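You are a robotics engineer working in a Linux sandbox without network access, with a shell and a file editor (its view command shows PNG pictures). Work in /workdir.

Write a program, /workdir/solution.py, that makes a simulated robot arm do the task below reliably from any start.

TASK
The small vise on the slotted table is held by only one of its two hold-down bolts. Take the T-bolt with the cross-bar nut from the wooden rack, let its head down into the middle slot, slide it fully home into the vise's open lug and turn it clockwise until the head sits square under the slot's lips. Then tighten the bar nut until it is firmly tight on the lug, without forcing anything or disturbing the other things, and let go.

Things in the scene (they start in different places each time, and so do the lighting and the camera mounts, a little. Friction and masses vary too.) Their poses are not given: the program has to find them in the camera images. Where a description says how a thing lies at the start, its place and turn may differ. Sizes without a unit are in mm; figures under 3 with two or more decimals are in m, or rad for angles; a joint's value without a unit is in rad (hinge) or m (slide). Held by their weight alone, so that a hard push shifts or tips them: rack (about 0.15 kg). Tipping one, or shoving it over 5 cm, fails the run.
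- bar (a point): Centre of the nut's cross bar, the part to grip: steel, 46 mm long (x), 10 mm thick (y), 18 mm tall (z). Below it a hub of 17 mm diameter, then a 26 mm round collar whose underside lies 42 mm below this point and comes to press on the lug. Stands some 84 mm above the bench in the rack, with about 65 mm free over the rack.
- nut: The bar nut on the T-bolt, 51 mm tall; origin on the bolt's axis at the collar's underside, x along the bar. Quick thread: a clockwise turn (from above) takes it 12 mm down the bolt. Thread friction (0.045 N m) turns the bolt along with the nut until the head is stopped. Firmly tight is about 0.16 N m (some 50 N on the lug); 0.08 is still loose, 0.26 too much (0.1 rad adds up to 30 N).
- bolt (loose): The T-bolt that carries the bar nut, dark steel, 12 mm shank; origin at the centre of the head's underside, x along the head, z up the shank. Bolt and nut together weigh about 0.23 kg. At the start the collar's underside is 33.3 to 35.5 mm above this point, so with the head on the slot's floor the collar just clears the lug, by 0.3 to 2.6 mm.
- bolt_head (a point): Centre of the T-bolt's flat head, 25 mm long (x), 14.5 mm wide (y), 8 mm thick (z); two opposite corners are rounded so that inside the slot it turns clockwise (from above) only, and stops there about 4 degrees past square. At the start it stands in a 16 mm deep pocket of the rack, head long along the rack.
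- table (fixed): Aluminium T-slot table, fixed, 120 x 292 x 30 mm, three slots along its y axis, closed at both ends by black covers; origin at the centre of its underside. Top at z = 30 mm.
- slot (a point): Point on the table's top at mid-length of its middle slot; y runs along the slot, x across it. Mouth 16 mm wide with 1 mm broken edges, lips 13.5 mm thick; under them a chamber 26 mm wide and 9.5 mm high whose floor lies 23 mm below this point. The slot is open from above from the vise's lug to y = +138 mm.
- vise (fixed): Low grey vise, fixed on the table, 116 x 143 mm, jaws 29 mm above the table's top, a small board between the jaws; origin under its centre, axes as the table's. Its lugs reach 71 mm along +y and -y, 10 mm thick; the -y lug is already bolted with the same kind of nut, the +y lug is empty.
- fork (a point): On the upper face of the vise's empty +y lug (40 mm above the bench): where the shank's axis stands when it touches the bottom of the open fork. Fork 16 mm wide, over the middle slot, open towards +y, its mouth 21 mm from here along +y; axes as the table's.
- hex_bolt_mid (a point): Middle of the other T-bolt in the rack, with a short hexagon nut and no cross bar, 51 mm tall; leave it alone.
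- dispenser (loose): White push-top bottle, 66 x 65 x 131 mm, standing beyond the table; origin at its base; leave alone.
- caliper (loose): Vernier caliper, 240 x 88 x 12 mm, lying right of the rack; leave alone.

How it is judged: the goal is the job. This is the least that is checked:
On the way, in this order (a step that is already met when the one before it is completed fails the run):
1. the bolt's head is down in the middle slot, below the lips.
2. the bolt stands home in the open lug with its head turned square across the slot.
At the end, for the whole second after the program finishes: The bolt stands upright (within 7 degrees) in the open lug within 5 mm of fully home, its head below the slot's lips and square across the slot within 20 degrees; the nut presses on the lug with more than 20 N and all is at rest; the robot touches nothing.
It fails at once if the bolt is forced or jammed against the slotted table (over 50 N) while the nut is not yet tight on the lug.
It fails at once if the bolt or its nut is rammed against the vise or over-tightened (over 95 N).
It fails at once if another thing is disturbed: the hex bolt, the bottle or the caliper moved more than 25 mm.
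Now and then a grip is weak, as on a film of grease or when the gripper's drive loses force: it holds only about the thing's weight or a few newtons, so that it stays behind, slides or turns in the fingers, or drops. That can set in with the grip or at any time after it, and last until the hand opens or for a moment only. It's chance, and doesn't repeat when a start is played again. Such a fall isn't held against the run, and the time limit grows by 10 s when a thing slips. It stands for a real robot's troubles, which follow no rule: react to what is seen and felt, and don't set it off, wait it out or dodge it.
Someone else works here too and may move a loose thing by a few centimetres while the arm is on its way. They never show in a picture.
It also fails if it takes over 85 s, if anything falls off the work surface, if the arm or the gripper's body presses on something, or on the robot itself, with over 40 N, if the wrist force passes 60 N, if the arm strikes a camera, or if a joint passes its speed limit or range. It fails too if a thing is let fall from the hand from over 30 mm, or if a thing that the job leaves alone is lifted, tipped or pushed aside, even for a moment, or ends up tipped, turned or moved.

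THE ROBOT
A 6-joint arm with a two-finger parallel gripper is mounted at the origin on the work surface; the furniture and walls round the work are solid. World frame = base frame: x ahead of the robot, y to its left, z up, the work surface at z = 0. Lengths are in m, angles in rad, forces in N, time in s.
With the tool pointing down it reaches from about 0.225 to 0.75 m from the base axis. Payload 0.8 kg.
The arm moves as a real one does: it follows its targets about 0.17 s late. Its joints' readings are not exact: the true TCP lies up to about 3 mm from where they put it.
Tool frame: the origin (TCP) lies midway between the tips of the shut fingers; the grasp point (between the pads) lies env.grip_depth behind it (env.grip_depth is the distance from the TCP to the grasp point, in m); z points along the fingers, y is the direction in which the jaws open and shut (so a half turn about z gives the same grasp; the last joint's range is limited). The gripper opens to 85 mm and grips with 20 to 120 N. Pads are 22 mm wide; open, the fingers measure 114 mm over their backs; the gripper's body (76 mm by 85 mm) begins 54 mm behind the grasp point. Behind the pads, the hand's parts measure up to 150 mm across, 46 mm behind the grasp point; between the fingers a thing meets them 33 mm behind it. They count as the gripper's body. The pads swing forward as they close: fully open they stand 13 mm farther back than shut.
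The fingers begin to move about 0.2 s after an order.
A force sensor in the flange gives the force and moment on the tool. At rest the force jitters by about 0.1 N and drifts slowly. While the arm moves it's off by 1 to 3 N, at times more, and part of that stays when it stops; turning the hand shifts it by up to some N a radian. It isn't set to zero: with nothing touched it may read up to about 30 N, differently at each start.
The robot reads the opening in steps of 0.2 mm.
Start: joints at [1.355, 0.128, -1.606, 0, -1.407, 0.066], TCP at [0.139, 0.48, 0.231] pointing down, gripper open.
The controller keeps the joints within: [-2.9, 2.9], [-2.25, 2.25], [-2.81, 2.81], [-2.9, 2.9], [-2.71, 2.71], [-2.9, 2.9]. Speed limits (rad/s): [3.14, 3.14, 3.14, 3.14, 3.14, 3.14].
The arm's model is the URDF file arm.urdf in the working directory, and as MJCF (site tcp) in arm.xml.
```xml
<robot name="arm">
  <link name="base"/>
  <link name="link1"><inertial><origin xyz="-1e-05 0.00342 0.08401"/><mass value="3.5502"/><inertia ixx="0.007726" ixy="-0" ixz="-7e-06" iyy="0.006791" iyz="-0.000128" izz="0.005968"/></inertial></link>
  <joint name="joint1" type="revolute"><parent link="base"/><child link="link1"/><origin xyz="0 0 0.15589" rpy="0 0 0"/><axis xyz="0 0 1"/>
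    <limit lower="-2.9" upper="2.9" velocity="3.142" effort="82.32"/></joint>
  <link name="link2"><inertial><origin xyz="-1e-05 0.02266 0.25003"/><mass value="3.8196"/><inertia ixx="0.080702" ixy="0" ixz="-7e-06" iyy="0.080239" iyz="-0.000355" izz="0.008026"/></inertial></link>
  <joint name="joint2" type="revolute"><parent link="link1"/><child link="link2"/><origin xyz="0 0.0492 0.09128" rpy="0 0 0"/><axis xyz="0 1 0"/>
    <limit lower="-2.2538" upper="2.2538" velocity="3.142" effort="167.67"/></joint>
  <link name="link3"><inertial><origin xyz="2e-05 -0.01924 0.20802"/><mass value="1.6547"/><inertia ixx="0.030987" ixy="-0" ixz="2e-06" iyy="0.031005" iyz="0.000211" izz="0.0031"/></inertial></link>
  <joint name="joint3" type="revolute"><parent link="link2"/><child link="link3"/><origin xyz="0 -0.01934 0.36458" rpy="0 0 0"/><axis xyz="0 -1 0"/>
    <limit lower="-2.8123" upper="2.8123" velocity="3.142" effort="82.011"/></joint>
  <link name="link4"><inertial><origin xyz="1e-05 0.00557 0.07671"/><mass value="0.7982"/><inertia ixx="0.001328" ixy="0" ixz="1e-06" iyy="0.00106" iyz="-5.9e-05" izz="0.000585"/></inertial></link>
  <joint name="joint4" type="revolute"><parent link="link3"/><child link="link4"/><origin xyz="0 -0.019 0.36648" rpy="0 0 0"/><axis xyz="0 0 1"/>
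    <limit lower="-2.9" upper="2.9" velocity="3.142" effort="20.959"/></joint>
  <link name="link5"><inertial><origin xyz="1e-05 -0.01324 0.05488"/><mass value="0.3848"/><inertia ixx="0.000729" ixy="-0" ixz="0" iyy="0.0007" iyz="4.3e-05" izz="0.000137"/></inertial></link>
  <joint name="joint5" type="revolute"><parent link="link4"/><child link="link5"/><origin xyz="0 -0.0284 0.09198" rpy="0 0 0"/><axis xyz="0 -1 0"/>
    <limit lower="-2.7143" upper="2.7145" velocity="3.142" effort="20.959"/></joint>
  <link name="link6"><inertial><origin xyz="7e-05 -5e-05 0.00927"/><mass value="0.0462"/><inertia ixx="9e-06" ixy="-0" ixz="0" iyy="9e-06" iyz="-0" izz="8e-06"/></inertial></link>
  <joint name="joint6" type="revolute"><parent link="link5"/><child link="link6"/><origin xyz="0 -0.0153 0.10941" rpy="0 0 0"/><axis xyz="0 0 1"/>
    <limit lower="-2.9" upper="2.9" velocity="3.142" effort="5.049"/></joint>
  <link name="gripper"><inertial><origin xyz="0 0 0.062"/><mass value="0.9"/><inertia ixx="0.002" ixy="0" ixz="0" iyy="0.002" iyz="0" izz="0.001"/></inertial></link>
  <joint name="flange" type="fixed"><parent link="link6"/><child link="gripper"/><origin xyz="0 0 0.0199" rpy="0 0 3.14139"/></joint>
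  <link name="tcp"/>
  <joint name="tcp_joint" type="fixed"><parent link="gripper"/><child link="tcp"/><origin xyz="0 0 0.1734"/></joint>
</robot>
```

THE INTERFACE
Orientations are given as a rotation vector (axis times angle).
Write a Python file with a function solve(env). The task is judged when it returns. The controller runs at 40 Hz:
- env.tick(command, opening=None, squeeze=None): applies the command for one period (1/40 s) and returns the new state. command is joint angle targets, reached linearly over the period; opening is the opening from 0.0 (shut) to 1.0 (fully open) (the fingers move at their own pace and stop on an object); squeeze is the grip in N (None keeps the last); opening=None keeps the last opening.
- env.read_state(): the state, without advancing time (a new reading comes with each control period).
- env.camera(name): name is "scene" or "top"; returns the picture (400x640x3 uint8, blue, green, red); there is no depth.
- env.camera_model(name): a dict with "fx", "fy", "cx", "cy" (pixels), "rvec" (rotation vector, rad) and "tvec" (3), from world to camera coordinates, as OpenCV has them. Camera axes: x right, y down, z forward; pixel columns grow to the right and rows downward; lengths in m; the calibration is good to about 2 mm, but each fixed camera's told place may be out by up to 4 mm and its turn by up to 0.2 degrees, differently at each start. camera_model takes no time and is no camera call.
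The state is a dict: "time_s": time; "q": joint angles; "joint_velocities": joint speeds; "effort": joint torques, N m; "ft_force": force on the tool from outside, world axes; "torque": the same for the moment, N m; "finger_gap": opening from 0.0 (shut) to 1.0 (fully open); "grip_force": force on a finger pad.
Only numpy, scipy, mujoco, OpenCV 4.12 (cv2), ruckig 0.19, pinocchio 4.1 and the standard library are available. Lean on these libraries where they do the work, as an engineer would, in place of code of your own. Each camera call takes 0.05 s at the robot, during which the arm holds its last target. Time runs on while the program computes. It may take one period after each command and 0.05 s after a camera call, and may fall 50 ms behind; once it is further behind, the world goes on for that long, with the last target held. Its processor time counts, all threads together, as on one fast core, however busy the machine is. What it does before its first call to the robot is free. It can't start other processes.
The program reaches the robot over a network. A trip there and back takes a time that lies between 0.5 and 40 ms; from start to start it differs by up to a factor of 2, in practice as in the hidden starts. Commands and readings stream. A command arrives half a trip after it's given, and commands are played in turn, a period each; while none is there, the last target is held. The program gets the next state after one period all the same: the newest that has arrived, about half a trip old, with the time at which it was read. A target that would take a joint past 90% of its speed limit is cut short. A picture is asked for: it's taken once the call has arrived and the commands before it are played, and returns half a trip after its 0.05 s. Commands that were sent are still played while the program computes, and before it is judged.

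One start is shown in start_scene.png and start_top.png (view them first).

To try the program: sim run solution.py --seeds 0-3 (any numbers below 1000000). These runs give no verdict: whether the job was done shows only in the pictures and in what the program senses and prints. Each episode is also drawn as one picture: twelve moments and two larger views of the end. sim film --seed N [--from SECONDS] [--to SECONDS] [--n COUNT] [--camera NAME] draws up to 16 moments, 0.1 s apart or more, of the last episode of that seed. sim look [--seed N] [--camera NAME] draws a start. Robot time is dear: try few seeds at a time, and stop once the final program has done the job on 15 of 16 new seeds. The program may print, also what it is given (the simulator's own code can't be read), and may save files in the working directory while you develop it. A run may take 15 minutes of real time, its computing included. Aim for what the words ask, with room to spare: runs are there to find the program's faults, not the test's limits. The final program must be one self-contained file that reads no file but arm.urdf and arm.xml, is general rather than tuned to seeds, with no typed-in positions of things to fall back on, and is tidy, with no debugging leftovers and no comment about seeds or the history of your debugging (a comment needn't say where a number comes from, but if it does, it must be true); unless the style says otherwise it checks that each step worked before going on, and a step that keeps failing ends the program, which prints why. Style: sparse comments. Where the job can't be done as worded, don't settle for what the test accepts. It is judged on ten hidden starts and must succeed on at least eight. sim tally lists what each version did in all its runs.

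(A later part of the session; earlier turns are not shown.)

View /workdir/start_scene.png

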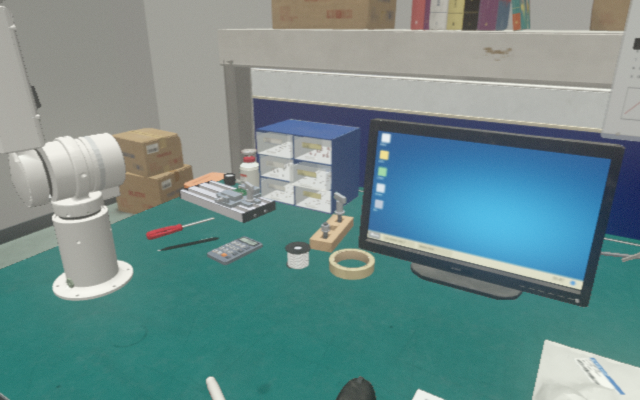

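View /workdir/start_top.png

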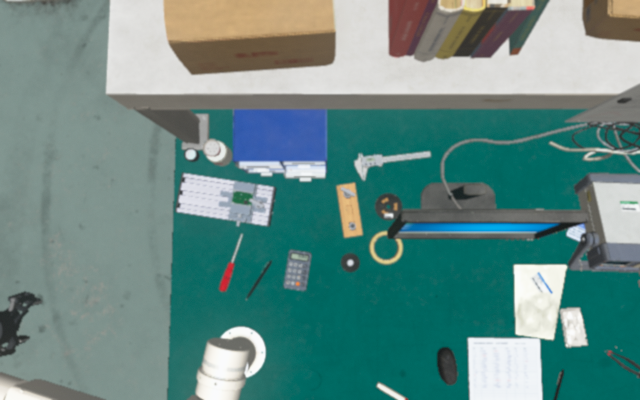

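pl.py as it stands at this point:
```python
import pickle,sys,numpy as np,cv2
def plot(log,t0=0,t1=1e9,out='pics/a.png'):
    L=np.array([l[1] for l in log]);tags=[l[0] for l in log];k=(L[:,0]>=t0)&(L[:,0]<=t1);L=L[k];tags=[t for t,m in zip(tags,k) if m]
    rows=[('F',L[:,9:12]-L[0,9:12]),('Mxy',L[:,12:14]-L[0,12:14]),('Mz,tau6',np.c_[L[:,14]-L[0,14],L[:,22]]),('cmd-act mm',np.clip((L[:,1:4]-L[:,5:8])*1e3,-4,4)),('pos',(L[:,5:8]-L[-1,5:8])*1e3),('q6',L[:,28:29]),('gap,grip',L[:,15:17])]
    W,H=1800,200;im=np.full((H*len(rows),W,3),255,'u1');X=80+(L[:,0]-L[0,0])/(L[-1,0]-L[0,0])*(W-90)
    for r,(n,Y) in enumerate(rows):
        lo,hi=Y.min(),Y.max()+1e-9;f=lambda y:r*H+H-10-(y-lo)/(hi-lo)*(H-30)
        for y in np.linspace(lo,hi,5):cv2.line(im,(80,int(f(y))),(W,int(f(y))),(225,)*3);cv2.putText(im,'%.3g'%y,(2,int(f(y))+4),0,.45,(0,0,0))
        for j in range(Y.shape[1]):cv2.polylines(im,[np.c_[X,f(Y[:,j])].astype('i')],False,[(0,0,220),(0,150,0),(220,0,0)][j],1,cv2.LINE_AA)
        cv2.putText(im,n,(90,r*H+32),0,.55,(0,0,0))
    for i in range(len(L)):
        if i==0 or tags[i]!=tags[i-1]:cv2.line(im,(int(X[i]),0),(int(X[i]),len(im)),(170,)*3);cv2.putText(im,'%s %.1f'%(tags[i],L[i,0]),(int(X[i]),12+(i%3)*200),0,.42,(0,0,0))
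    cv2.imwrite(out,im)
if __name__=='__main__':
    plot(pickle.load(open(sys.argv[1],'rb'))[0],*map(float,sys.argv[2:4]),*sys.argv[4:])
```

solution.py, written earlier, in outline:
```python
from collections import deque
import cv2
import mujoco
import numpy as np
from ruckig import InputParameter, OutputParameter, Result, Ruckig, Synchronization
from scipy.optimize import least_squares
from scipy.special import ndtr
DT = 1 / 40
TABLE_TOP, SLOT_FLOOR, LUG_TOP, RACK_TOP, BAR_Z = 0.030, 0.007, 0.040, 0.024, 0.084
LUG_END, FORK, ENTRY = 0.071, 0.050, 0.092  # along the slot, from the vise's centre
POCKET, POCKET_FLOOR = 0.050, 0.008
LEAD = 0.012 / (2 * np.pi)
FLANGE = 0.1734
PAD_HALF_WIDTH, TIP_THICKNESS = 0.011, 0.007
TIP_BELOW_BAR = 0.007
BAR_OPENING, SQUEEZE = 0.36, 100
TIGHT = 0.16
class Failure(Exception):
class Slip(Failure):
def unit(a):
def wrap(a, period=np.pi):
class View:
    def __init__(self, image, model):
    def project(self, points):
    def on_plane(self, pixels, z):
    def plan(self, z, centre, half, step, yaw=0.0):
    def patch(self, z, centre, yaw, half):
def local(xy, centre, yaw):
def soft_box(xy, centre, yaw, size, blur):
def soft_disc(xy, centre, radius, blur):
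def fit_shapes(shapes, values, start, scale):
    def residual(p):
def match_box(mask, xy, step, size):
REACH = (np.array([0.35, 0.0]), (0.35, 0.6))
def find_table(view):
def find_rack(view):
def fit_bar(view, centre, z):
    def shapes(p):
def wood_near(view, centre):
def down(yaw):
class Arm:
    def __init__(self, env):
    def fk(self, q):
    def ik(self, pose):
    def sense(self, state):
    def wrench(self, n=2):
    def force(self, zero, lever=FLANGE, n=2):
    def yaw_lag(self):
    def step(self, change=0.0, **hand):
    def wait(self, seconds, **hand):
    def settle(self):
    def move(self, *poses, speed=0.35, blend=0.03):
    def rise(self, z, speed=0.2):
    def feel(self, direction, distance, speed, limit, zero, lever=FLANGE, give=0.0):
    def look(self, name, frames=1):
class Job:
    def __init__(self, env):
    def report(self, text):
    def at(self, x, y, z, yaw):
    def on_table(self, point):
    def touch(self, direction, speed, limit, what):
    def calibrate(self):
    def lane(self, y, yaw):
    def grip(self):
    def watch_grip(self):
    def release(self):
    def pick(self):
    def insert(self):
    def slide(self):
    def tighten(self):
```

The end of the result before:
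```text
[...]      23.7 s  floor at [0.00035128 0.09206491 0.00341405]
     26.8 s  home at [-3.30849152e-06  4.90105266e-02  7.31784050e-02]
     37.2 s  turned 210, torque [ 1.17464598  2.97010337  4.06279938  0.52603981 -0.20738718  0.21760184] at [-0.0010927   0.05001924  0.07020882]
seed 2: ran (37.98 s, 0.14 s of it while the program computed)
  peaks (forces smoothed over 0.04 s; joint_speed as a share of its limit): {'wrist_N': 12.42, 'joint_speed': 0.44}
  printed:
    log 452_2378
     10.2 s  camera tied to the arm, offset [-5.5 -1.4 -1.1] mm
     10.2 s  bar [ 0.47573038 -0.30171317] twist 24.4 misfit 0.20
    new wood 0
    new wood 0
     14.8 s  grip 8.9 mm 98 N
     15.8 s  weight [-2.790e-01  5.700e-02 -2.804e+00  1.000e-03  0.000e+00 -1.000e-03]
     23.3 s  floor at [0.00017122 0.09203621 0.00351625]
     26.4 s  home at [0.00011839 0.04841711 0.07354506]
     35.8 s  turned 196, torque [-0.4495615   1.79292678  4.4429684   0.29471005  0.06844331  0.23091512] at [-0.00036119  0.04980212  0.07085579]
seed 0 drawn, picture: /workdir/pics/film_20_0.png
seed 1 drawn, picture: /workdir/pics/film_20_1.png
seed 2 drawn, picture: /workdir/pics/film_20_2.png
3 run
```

```bash
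cd /workdir; python pl.py data/r452_2412.pkl 13.5 40; python pl.py data/r452_2505.pkl 13.5 40 pics/b.png
```

View /workdir/pics/a.png

View /workdir/pics/b.png

View /workdir/pics/film_20_0.png

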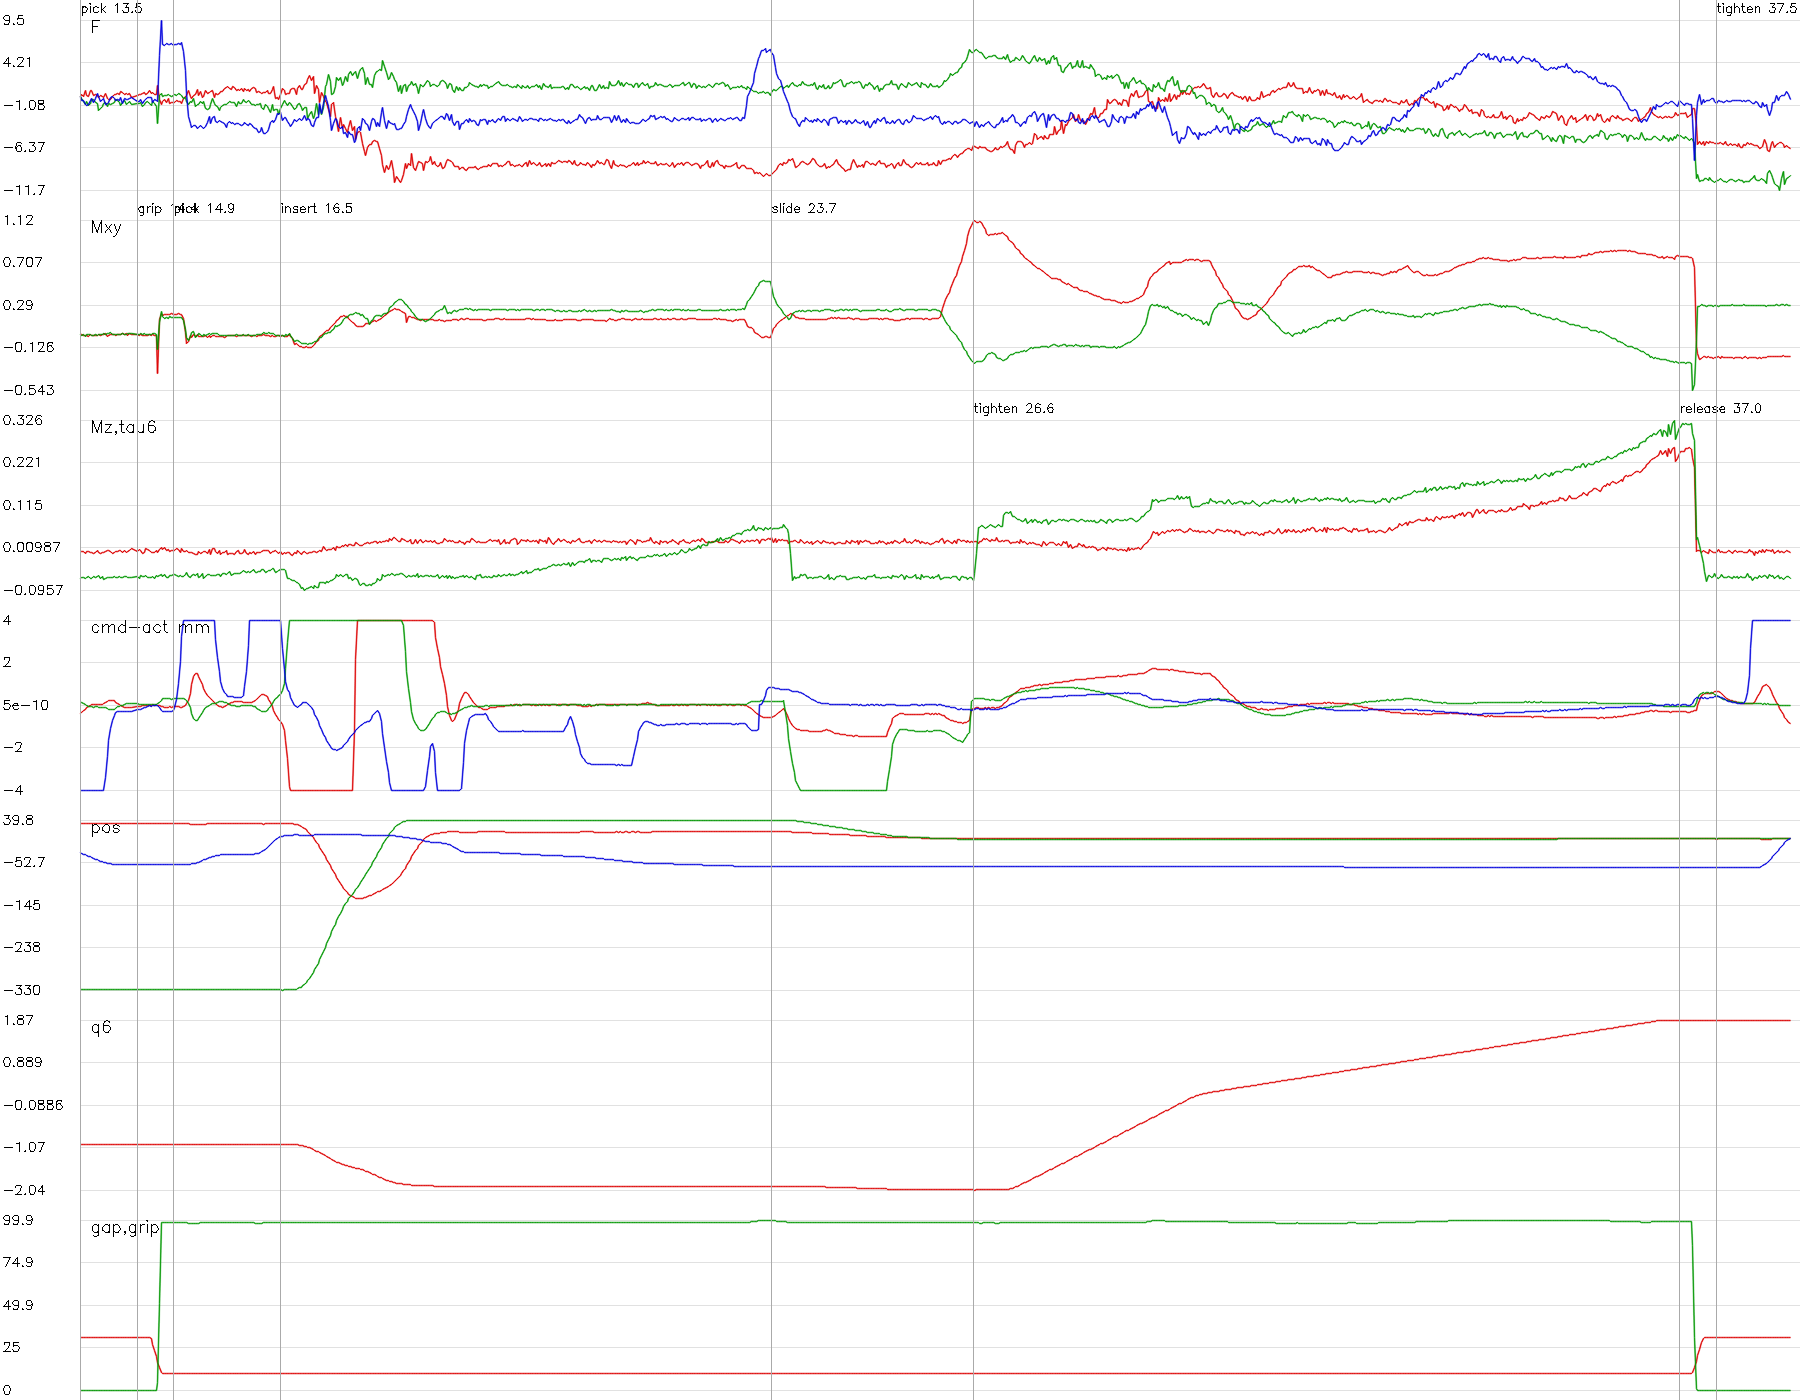

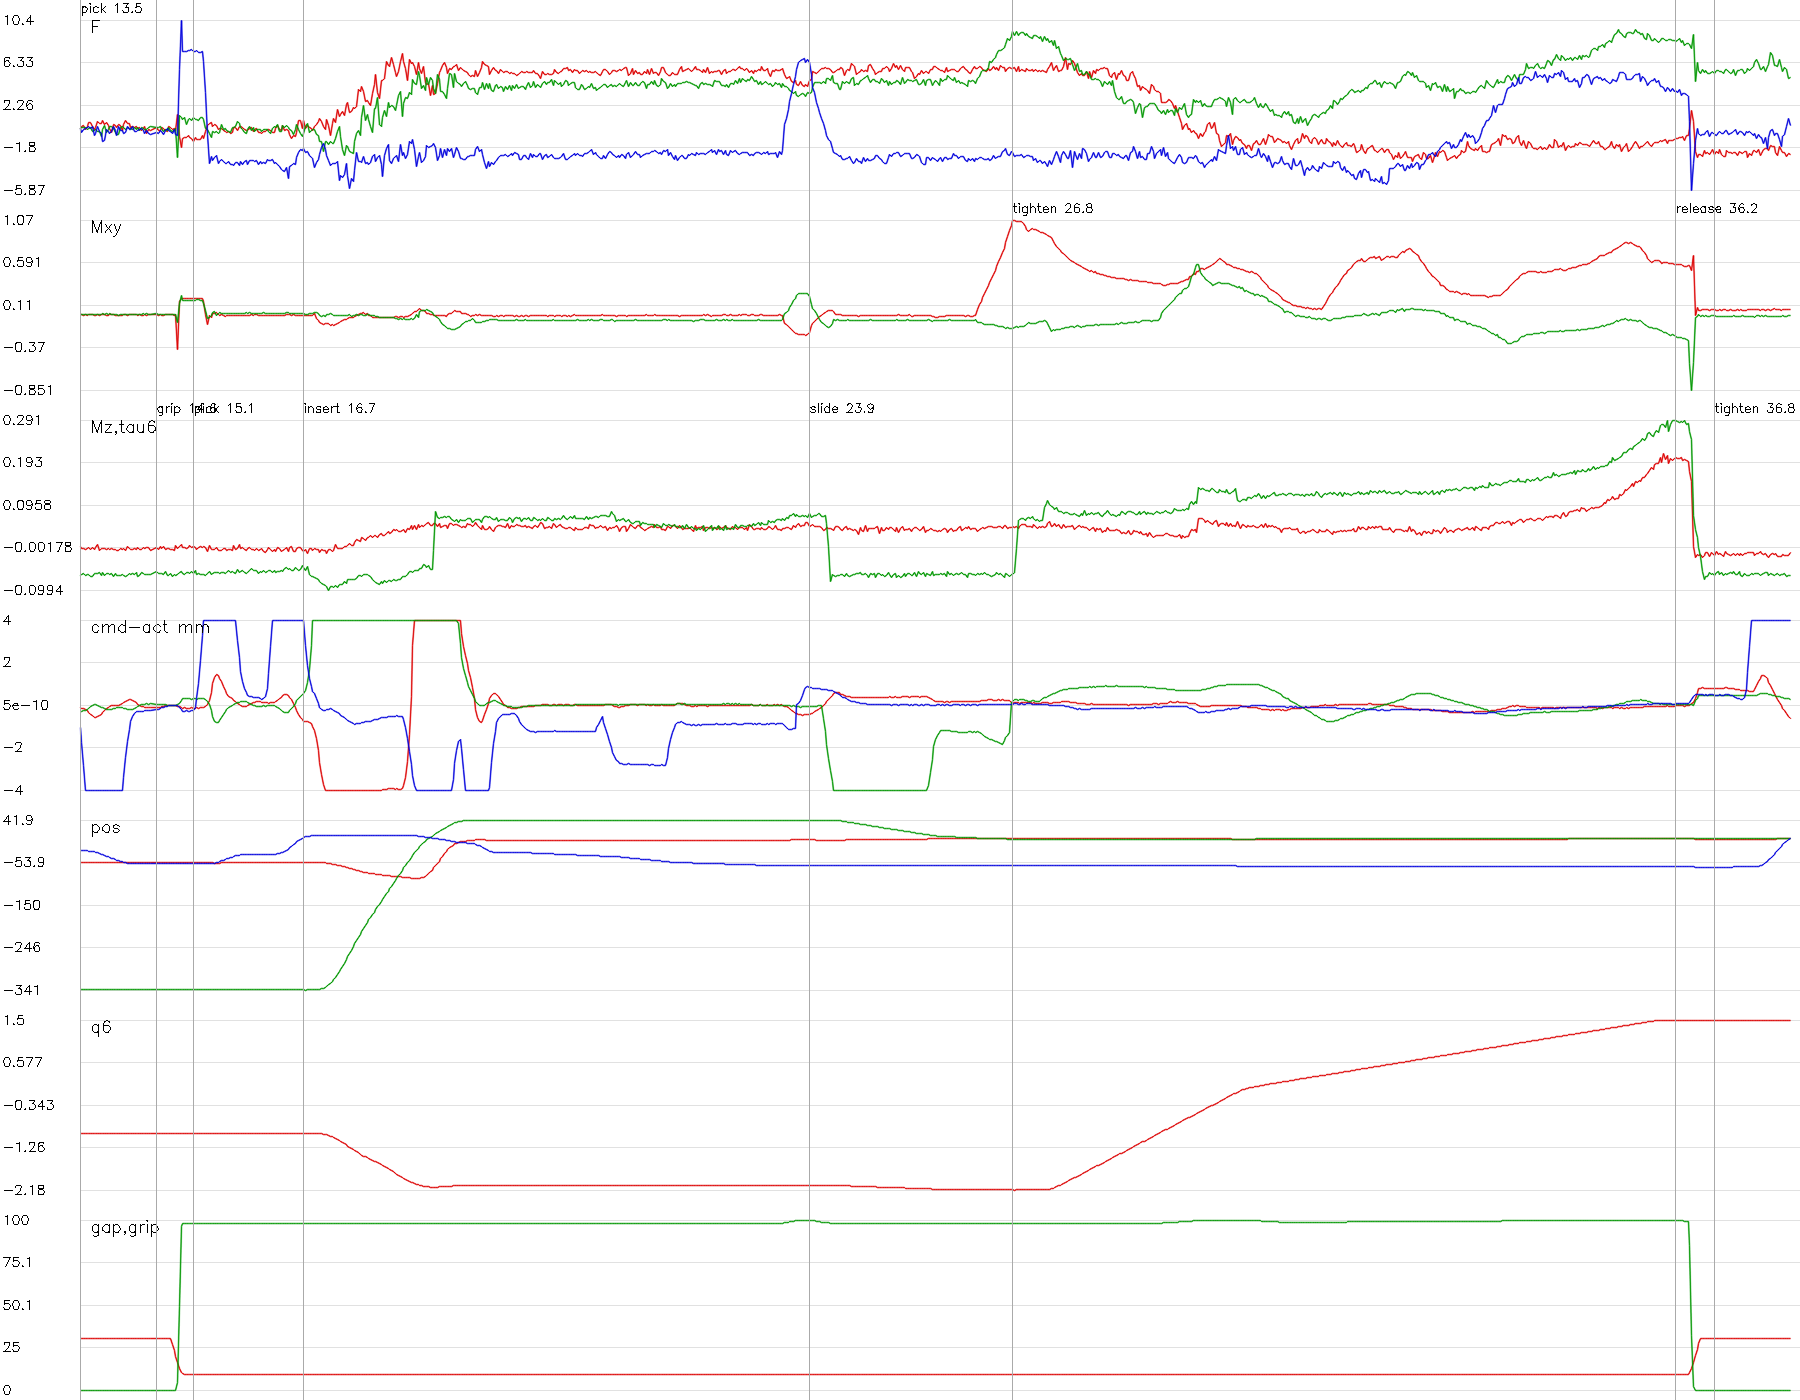

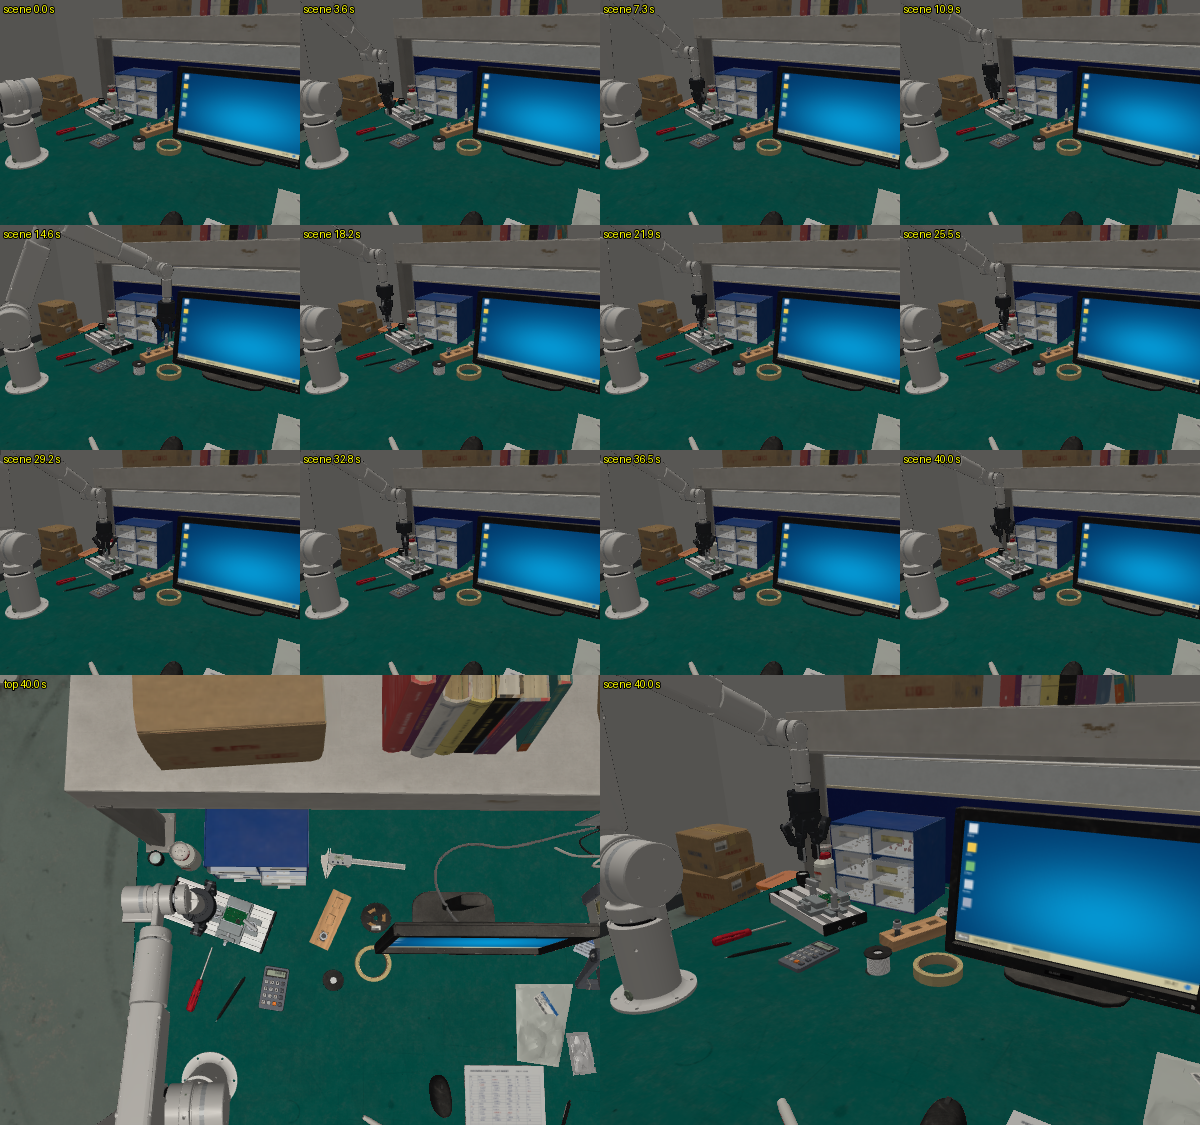

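```bash
cd /workdir; cat > t3.py <<'E'
from solution import *
import pickle
np.set_printoptions(precision=3,suppress=True,linewidth=220)
out=[]
for f in('452_2412','452_2505','452_2378'):
    log,ims,ms,mt=pickle.load(open(f'data/r{f}.pkl','rb'));L=np.array([l[1] for l in log]);T=np.array([l[0] for l in log])
    top=View(ims[0][2].astype('f'),mt);S=[View(i.astype('f'),ms) for t,n,i in ims if n=='scene']
    rc,ry=find_rack(top);c,y=find_table(top)
    row=[]
    for V,ctr,P in((S[0],rc,[[*(rc+a*.08*unit(ry)+b*.028*unit(ry+np.pi/2)),z] for a in(1,-1) for b in(1,-1) for z in(0,.024)]+[[*(rc+a*.05*unit(ry)),z] for a in(1,-1) for z in(.042,.075,.093)]),
                   (S[-1],c,[[*(c+a*.05*unit(y+np.pi/2)),z] for a in(1,-1) for z in(.04,.073,.091)]+[[*(c-.06*unit(y)-.09*unit(y+np.pi/2)),z] for z in(0,.03)])):
        u,v=V.project([*ctr,.045]).astype(int);im=cv2.resize(V.image[v-28:v+26,u-42:u+42],None,fx=9,fy=9,interpolation=2).clip(0,255).astype('u1')
        for p in V.project(np.array(P)):cv2.circle(im,tuple(((p-[u-42,v-28]+.5)*9).astype(int).tolist()),3,(0,0,255),-1)
        row.append(im)
    out.append(np.hstack(row))
    A=L[T=='tighten'];e=L[-1];print(f)
    for r in A[16:-50:14]:print('%.0f'%np.degrees(r[28]-A[0,28]),(r[5:8]-A[0,5:8])*1e3,r[9:12]-e[9:12],r[12:15]-e[12:15],'%.3f'%r[22])
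    i=np.where(T=='grip')[0][-1]
    if f=='452_2412':
        for r in L[i-10:i+22]:print(r[7]*1e3,r[11]-L[i-22,11],r[15])
cv2.imwrite('pics/a.png',np.vstack(out))
E
python t3.py
```

View /workdir/pics/a.png

```text
452_2412
0 [-0.072  0.071 -0.026] [ 0.222 14.494 -2.747] [ 1.208 -0.519  0.026] 0.062
9 [-0.448  0.226 -0.474] [ 0.165 14.541 -2.75 ] [ 0.969 -0.446  0.028] 0.078
25 [-0.283  0.249 -0.557] [ 1.241 14.291 -1.843] [ 0.793 -0.415  0.023] 0.068
41 [-0.132  0.18  -0.645] [ 3.819 13.318 -1.765] [ 0.683 -0.395  0.009] 0.079
57 [ 0.061  0.129 -0.703] [ 4.206 12.332 -2.002] [ 0.598 -0.404  0.012] 0.073
73 [ 0.333  0.117 -0.744] [ 5.755 12.028 -2.276] [ 0.529 -0.411  0.008] 0.076
89 [ 0.448  0.127 -0.734] [ 6.637 11.444 -1.073] [ 0.601 -0.222  0.018] 0.088
105 [ 0.063  0.16  -1.039] [ 5.905 11.764 -2.256] [ 0.918 -0.016  0.055] 0.132
121 [ 0.005  0.291 -1.492] [ 7.241 10.925 -3.997] [ 0.947 -0.139  0.056] 0.112
130 [ 0.173  0.336 -1.731] [ 6.824  8.693 -3.672] [ 0.827 -0.026  0.052] 0.125
135 [ 0.977  0.338 -1.734] [ 6.314  6.266 -4.181] [0.43  0.032 0.052] 0.125
140 [ 1.023  0.202 -1.935] [ 6.398  6.396 -2.789] [ 0.486 -0.056  0.042] 0.121
145 [ 0.853 -0.004 -2.028] [ 7.651  7.161 -4.654] [ 0.785 -0.277  0.05 ] 0.129
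150 [ 0.815 -0.119 -2.058] [ 7.267  7.009 -5.271] [ 0.874 -0.235  0.059] 0.130
155 [ 0.787 -0.186 -2.063] [ 7.032  6.009 -6.339] [ 0.797 -0.155  0.055] 0.130
160 [ 0.812 -0.289 -2.23 ] [ 6.312  6.431 -5.259] [ 0.836 -0.067  0.052] 0.127
165 [ 0.824 -0.331 -2.415] [ 5.775  5.266 -3.518] [ 0.791 -0.065  0.051] 0.130
170 [ 0.781 -0.349 -2.58 ] [ 6.116  5.653 -2.219] [ 0.882 -0.1    0.073] 0.140
175 [ 0.662 -0.121 -2.704] [5.701 5.611 0.877] [ 0.787 -0.078  0.082] 0.157
180 [ 0.432  0.017 -2.781] [5.167 5.003 2.845] [ 0.867 -0.039  0.084] 0.160
185 [ 0.276  0.176 -2.855] [4.478 5.061 5.565] [0.951 0.002 0.106] 0.174
190 [ 0.006  0.441 -2.921] [4.623 5.121 5.176] [ 0.935 -0.017  0.108] 0.169
195 [-0.277  0.693 -2.979] [3.702 4.777 5.094] [ 0.964 -0.055  0.117] 0.173
200 [-0.379  0.996 -3.015] [3.917 4.68  3.919] [ 0.971 -0.122  0.126] 0.187
205 [-0.438  1.32  -3.09 ] [3.574 4.778 3.323] [ 0.97  -0.185  0.134] 0.204
210 [-0.379  1.681 -3.14 ] [4.352 5.098 2.306] [ 1.016 -0.258  0.157] 0.224
215 [-0.279  2.087 -3.196] [3.708 4.91  0.559] [ 1.034 -0.362  0.18 ] 0.246
220 [-0.164  2.469 -3.245] [ 3.974  4.386 -2.41 ] [ 1.003 -0.472  0.212] 0.274
75.9126738571628 -0.15690190771394352 23.409836065573767
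75.90074632747331 -0.2927266379756377 19.84262295081967
75.91900867041723 -0.3939762170478378 16.052459016393442
76.00786614952776 5.358473655982763 12.931147540983607
76.14916609710212 9.765751182057926 10.255737704918033
76.19667141158878 6.733314443995288 9.809836065573771
76.20003855275812 6.58332870538714 9.58688524590164
76.18859319191016 6.840657999529198 9.58688524590164
76.20770989278041 6.777033023250072 9.58688524590164
76.1933961732372 6.746910744338553 9.58688524590164
76.20063045822398 6.786547889083353 9.58688524590164
76.18299996776709 6.652581764243468 9.58688524590164
76.19206532652342 6.757033971823836 9.58688524590164
76.19819035391693 6.7263748336931934 9.58688524590164
76.19957942879746 6.793637271026364 9.58688524590164
76.2061554763657 6.761862918333878 9.58688524590164
76.20959991370665 6.923498960983782 9.58688524590164
76.20952940487203 5.800545349794067 9.58688524590164
76.26153508924072 3.4489375570068113 9.58688524590164
76.32374424834731 0.5751807009714165 9.58688524590164
76.43810634505799 -2.285205810117196 9.58688524590164
76.62353182688031 -3.1737862638546073 9.58688524590164
76.98495325456226 -3.5637461410907676 9.58688524590164
77.61721225424844 -3.4246153014085348 9.58688524590164
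78.52299196848172 -3.404546048297602 9.58688524590164
79.69661602909314 -3.765030609472367 9.58688524590164
81.02140430105948 -3.5841288468512342 9.58688524590164
82.47761917562046 -3.3655067905138853 9.58688524590164
83.99153790217103 -3.587232157623184 9.58688524590164
85.5154483954185 -3.793654278966482 9.58688524590164
87.04124419098716 -3.5435997094378795 9.58688524590164
88.52248390040972 -3.0330073365764694 9.58688524590164
452_2505
0 [ 0.006  0.027 -0.003] [ 7.958  3.885 -3.351] [ 0.87  -0.066  0.058] 0.061
9 [0.086 0.144 0.085] [ 9.223  1.785 -2.768] [ 0.605 -0.138  0.058] 0.080
25 [0.378 0.276 0.216] [ 7.965  0.263 -3.252] [ 0.434 -0.111  0.052] 0.075
41 [0.513 0.284 0.193] [ 7.787 -1.387 -2.678] [ 0.361 -0.096  0.052] 0.071
57 [0.635 0.243 0.18 ] [ 6.627 -2.514 -2.512] [ 0.318 -0.077  0.045] 0.082
73 [0.606 0.246 0.096] [ 4.924 -3.183 -2.09 ] [0.274 0.056 0.04 ] 0.079
89 [0.297 0.202 0.064] [ 2.375 -3.818 -3.094] [0.341 0.332 0.037] 0.086
105 [-0.355  0.136 -0.279] [ 2.522 -2.501 -3.422] [0.503 0.338 0.065] 0.133
121 [-0.912  0.231 -0.925] [ 1.571 -2.169 -2.758] [0.468 0.322 0.072] 0.106
130 [-1.202  0.389 -1.202] [ 1.113 -2.739 -3.08 ] [0.338 0.225 0.064] 0.111
135 [-1.447  0.733 -1.306] [ 1.05  -3.522 -3.62 ] [0.094 0.041 0.056] 0.118
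140 [-1.645  0.917 -1.469] [ 1.035 -3.976 -4.1  ] [ 0.009 -0.032  0.051] 0.121
145 [-1.714  0.782 -1.605] [ 0.831 -2.319 -3.648] [ 0.246 -0.039  0.046] 0.122
150 [-1.734  0.409 -1.718] [ 0.442 -1.457 -4.339] [ 0.555 -0.     0.054] 0.121
155 [-1.791  0.373 -1.826] [ 0.126 -0.403 -5.419] [0.577 0.032 0.055] 0.129
160 [-1.708  0.338 -2.02 ] [-0.258  0.488 -4.108] [0.688 0.071 0.059] 0.124
165 [-1.789  0.589 -2.175] [-0.459 -0.687 -2.747] [0.369 0.062 0.053] 0.120
170 [-1.71   0.779 -2.25 ] [-0.132 -1.325 -1.839] [ 0.194 -0.043  0.055] 0.129
175 [-1.662  0.755 -2.332] [ 0.254 -0.855 -0.286] [ 0.155 -0.152  0.059] 0.139
180 [-1.559  0.735 -2.447] [1.423 0.214 3.573] [ 0.23  -0.318  0.072] 0.148
185 [-1.177  0.576 -2.527] [0.663 0.99  4.451] [ 0.427 -0.209  0.077] 0.153
190 [-0.891  0.61  -2.575] [1.209 2.149 4.88 ] [ 0.447 -0.181  0.086] 0.166
195 [-0.657  0.702 -2.624] [1.076 1.758 3.999] [ 0.495 -0.162  0.104] 0.172
200 [-0.456  0.817 -2.673] [0.429 3.22  4.278] [ 0.618 -0.111  0.114] 0.187
205 [-0.387  1.018 -2.739] [0.427 4.273 4.363] [ 0.755 -0.044  0.151] 0.226
210 [-0.405  1.46  -2.773] [1.173 3.767 4.523] [ 0.551 -0.146  0.204] 0.260
452_2378
0 [-0.002  0.066 -0.008] [ 4.319  2.644 -2.323] [ 0.837 -0.186 -0.044] 0.070
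9 [-0.086  0.311 -0.096] [ 4.437  1.948 -3.19 ] [ 0.661 -0.101 -0.037] 0.085
25 [-0.071  0.639 -0.288] [ 4.429  1.311 -1.51 ] [ 0.699 -0.223 -0.039] 0.092
41 [ 0.291  0.945 -0.34 ] [ 3.59   0.46  -1.334] [ 0.689 -0.22  -0.046] 0.086
57 [ 0.425  1.275 -0.459] [ 4.165  0.082 -0.454] [ 0.72  -0.072 -0.047] 0.088
73 [ 0.52   1.647 -0.594] [ 2.689  0.181 -1.659] [ 0.675 -0.076 -0.051] 0.086
90 [ 0.646  1.808 -0.705] [ 1.767  0.357 -2.548] [ 0.547 -0.102 -0.049] 0.079
106 [ 0.617  1.819 -1.091] [ 1.783 -1.342 -2.996] [ 0.44  -0.137 -0.005] 0.130
122 [ 0.604  1.702 -1.645] [ 1.073 -2.421 -2.263] [ 0.305 -0.094  0.001] 0.099
130 [ 1.003  1.589 -1.94 ] [-0.685 -2.205 -2.429] [0.166 0.054 0.009] 0.115
135 [ 2.092  1.806 -1.886] [-0.633 -2.186 -3.05 ] [0.    0.27  0.009] 0.122
140 [ 2.356  1.397 -1.926] [-1.401 -1.266 -4.412] [0.101 0.234 0.02 ] 0.121
145 [ 2.426  0.781 -1.946] [-1.094 -1.456 -5.491] [0.21  0.158 0.032] 0.127
150 [ 2.436  0.415 -1.943] [-0.715  0.033 -3.968] [0.352 0.193 0.033] 0.140
155 [ 2.371  0.221 -2.013] [-1.463  1.005 -0.573] [0.454 0.264 0.039] 0.143
160 [ 2.14   0.167 -2.06 ] [-0.977  1.288  0.903] [0.512 0.215 0.051] 0.144
165 [ 1.902  0.132 -2.134] [-1.186  1.813  3.749] [0.6   0.215 0.065] 0.151
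170 [ 1.609  0.187 -2.178] [-0.944  2.706  4.99 ] [0.743 0.186 0.074] 0.153
175 [ 1.322  0.311 -2.238] [-1.75   2.939  4.009] [0.798 0.2   0.087] 0.164
180 [ 1.02   0.744 -2.318] [-1.265  2.383  4.838] [0.597 0.216 0.086] 0.170
185 [ 0.748  1.104 -2.388] [-1.509  2.772  4.546] [0.543 0.223 0.089] 0.168
190 [ 0.535  1.437 -2.442] [-1.17   2.466  4.404] [0.526 0.224 0.125] 0.196
195 [ 0.438  1.609 -2.461] [-0.514  2.084  3.912] [0.368 0.129 0.196] 0.274
```

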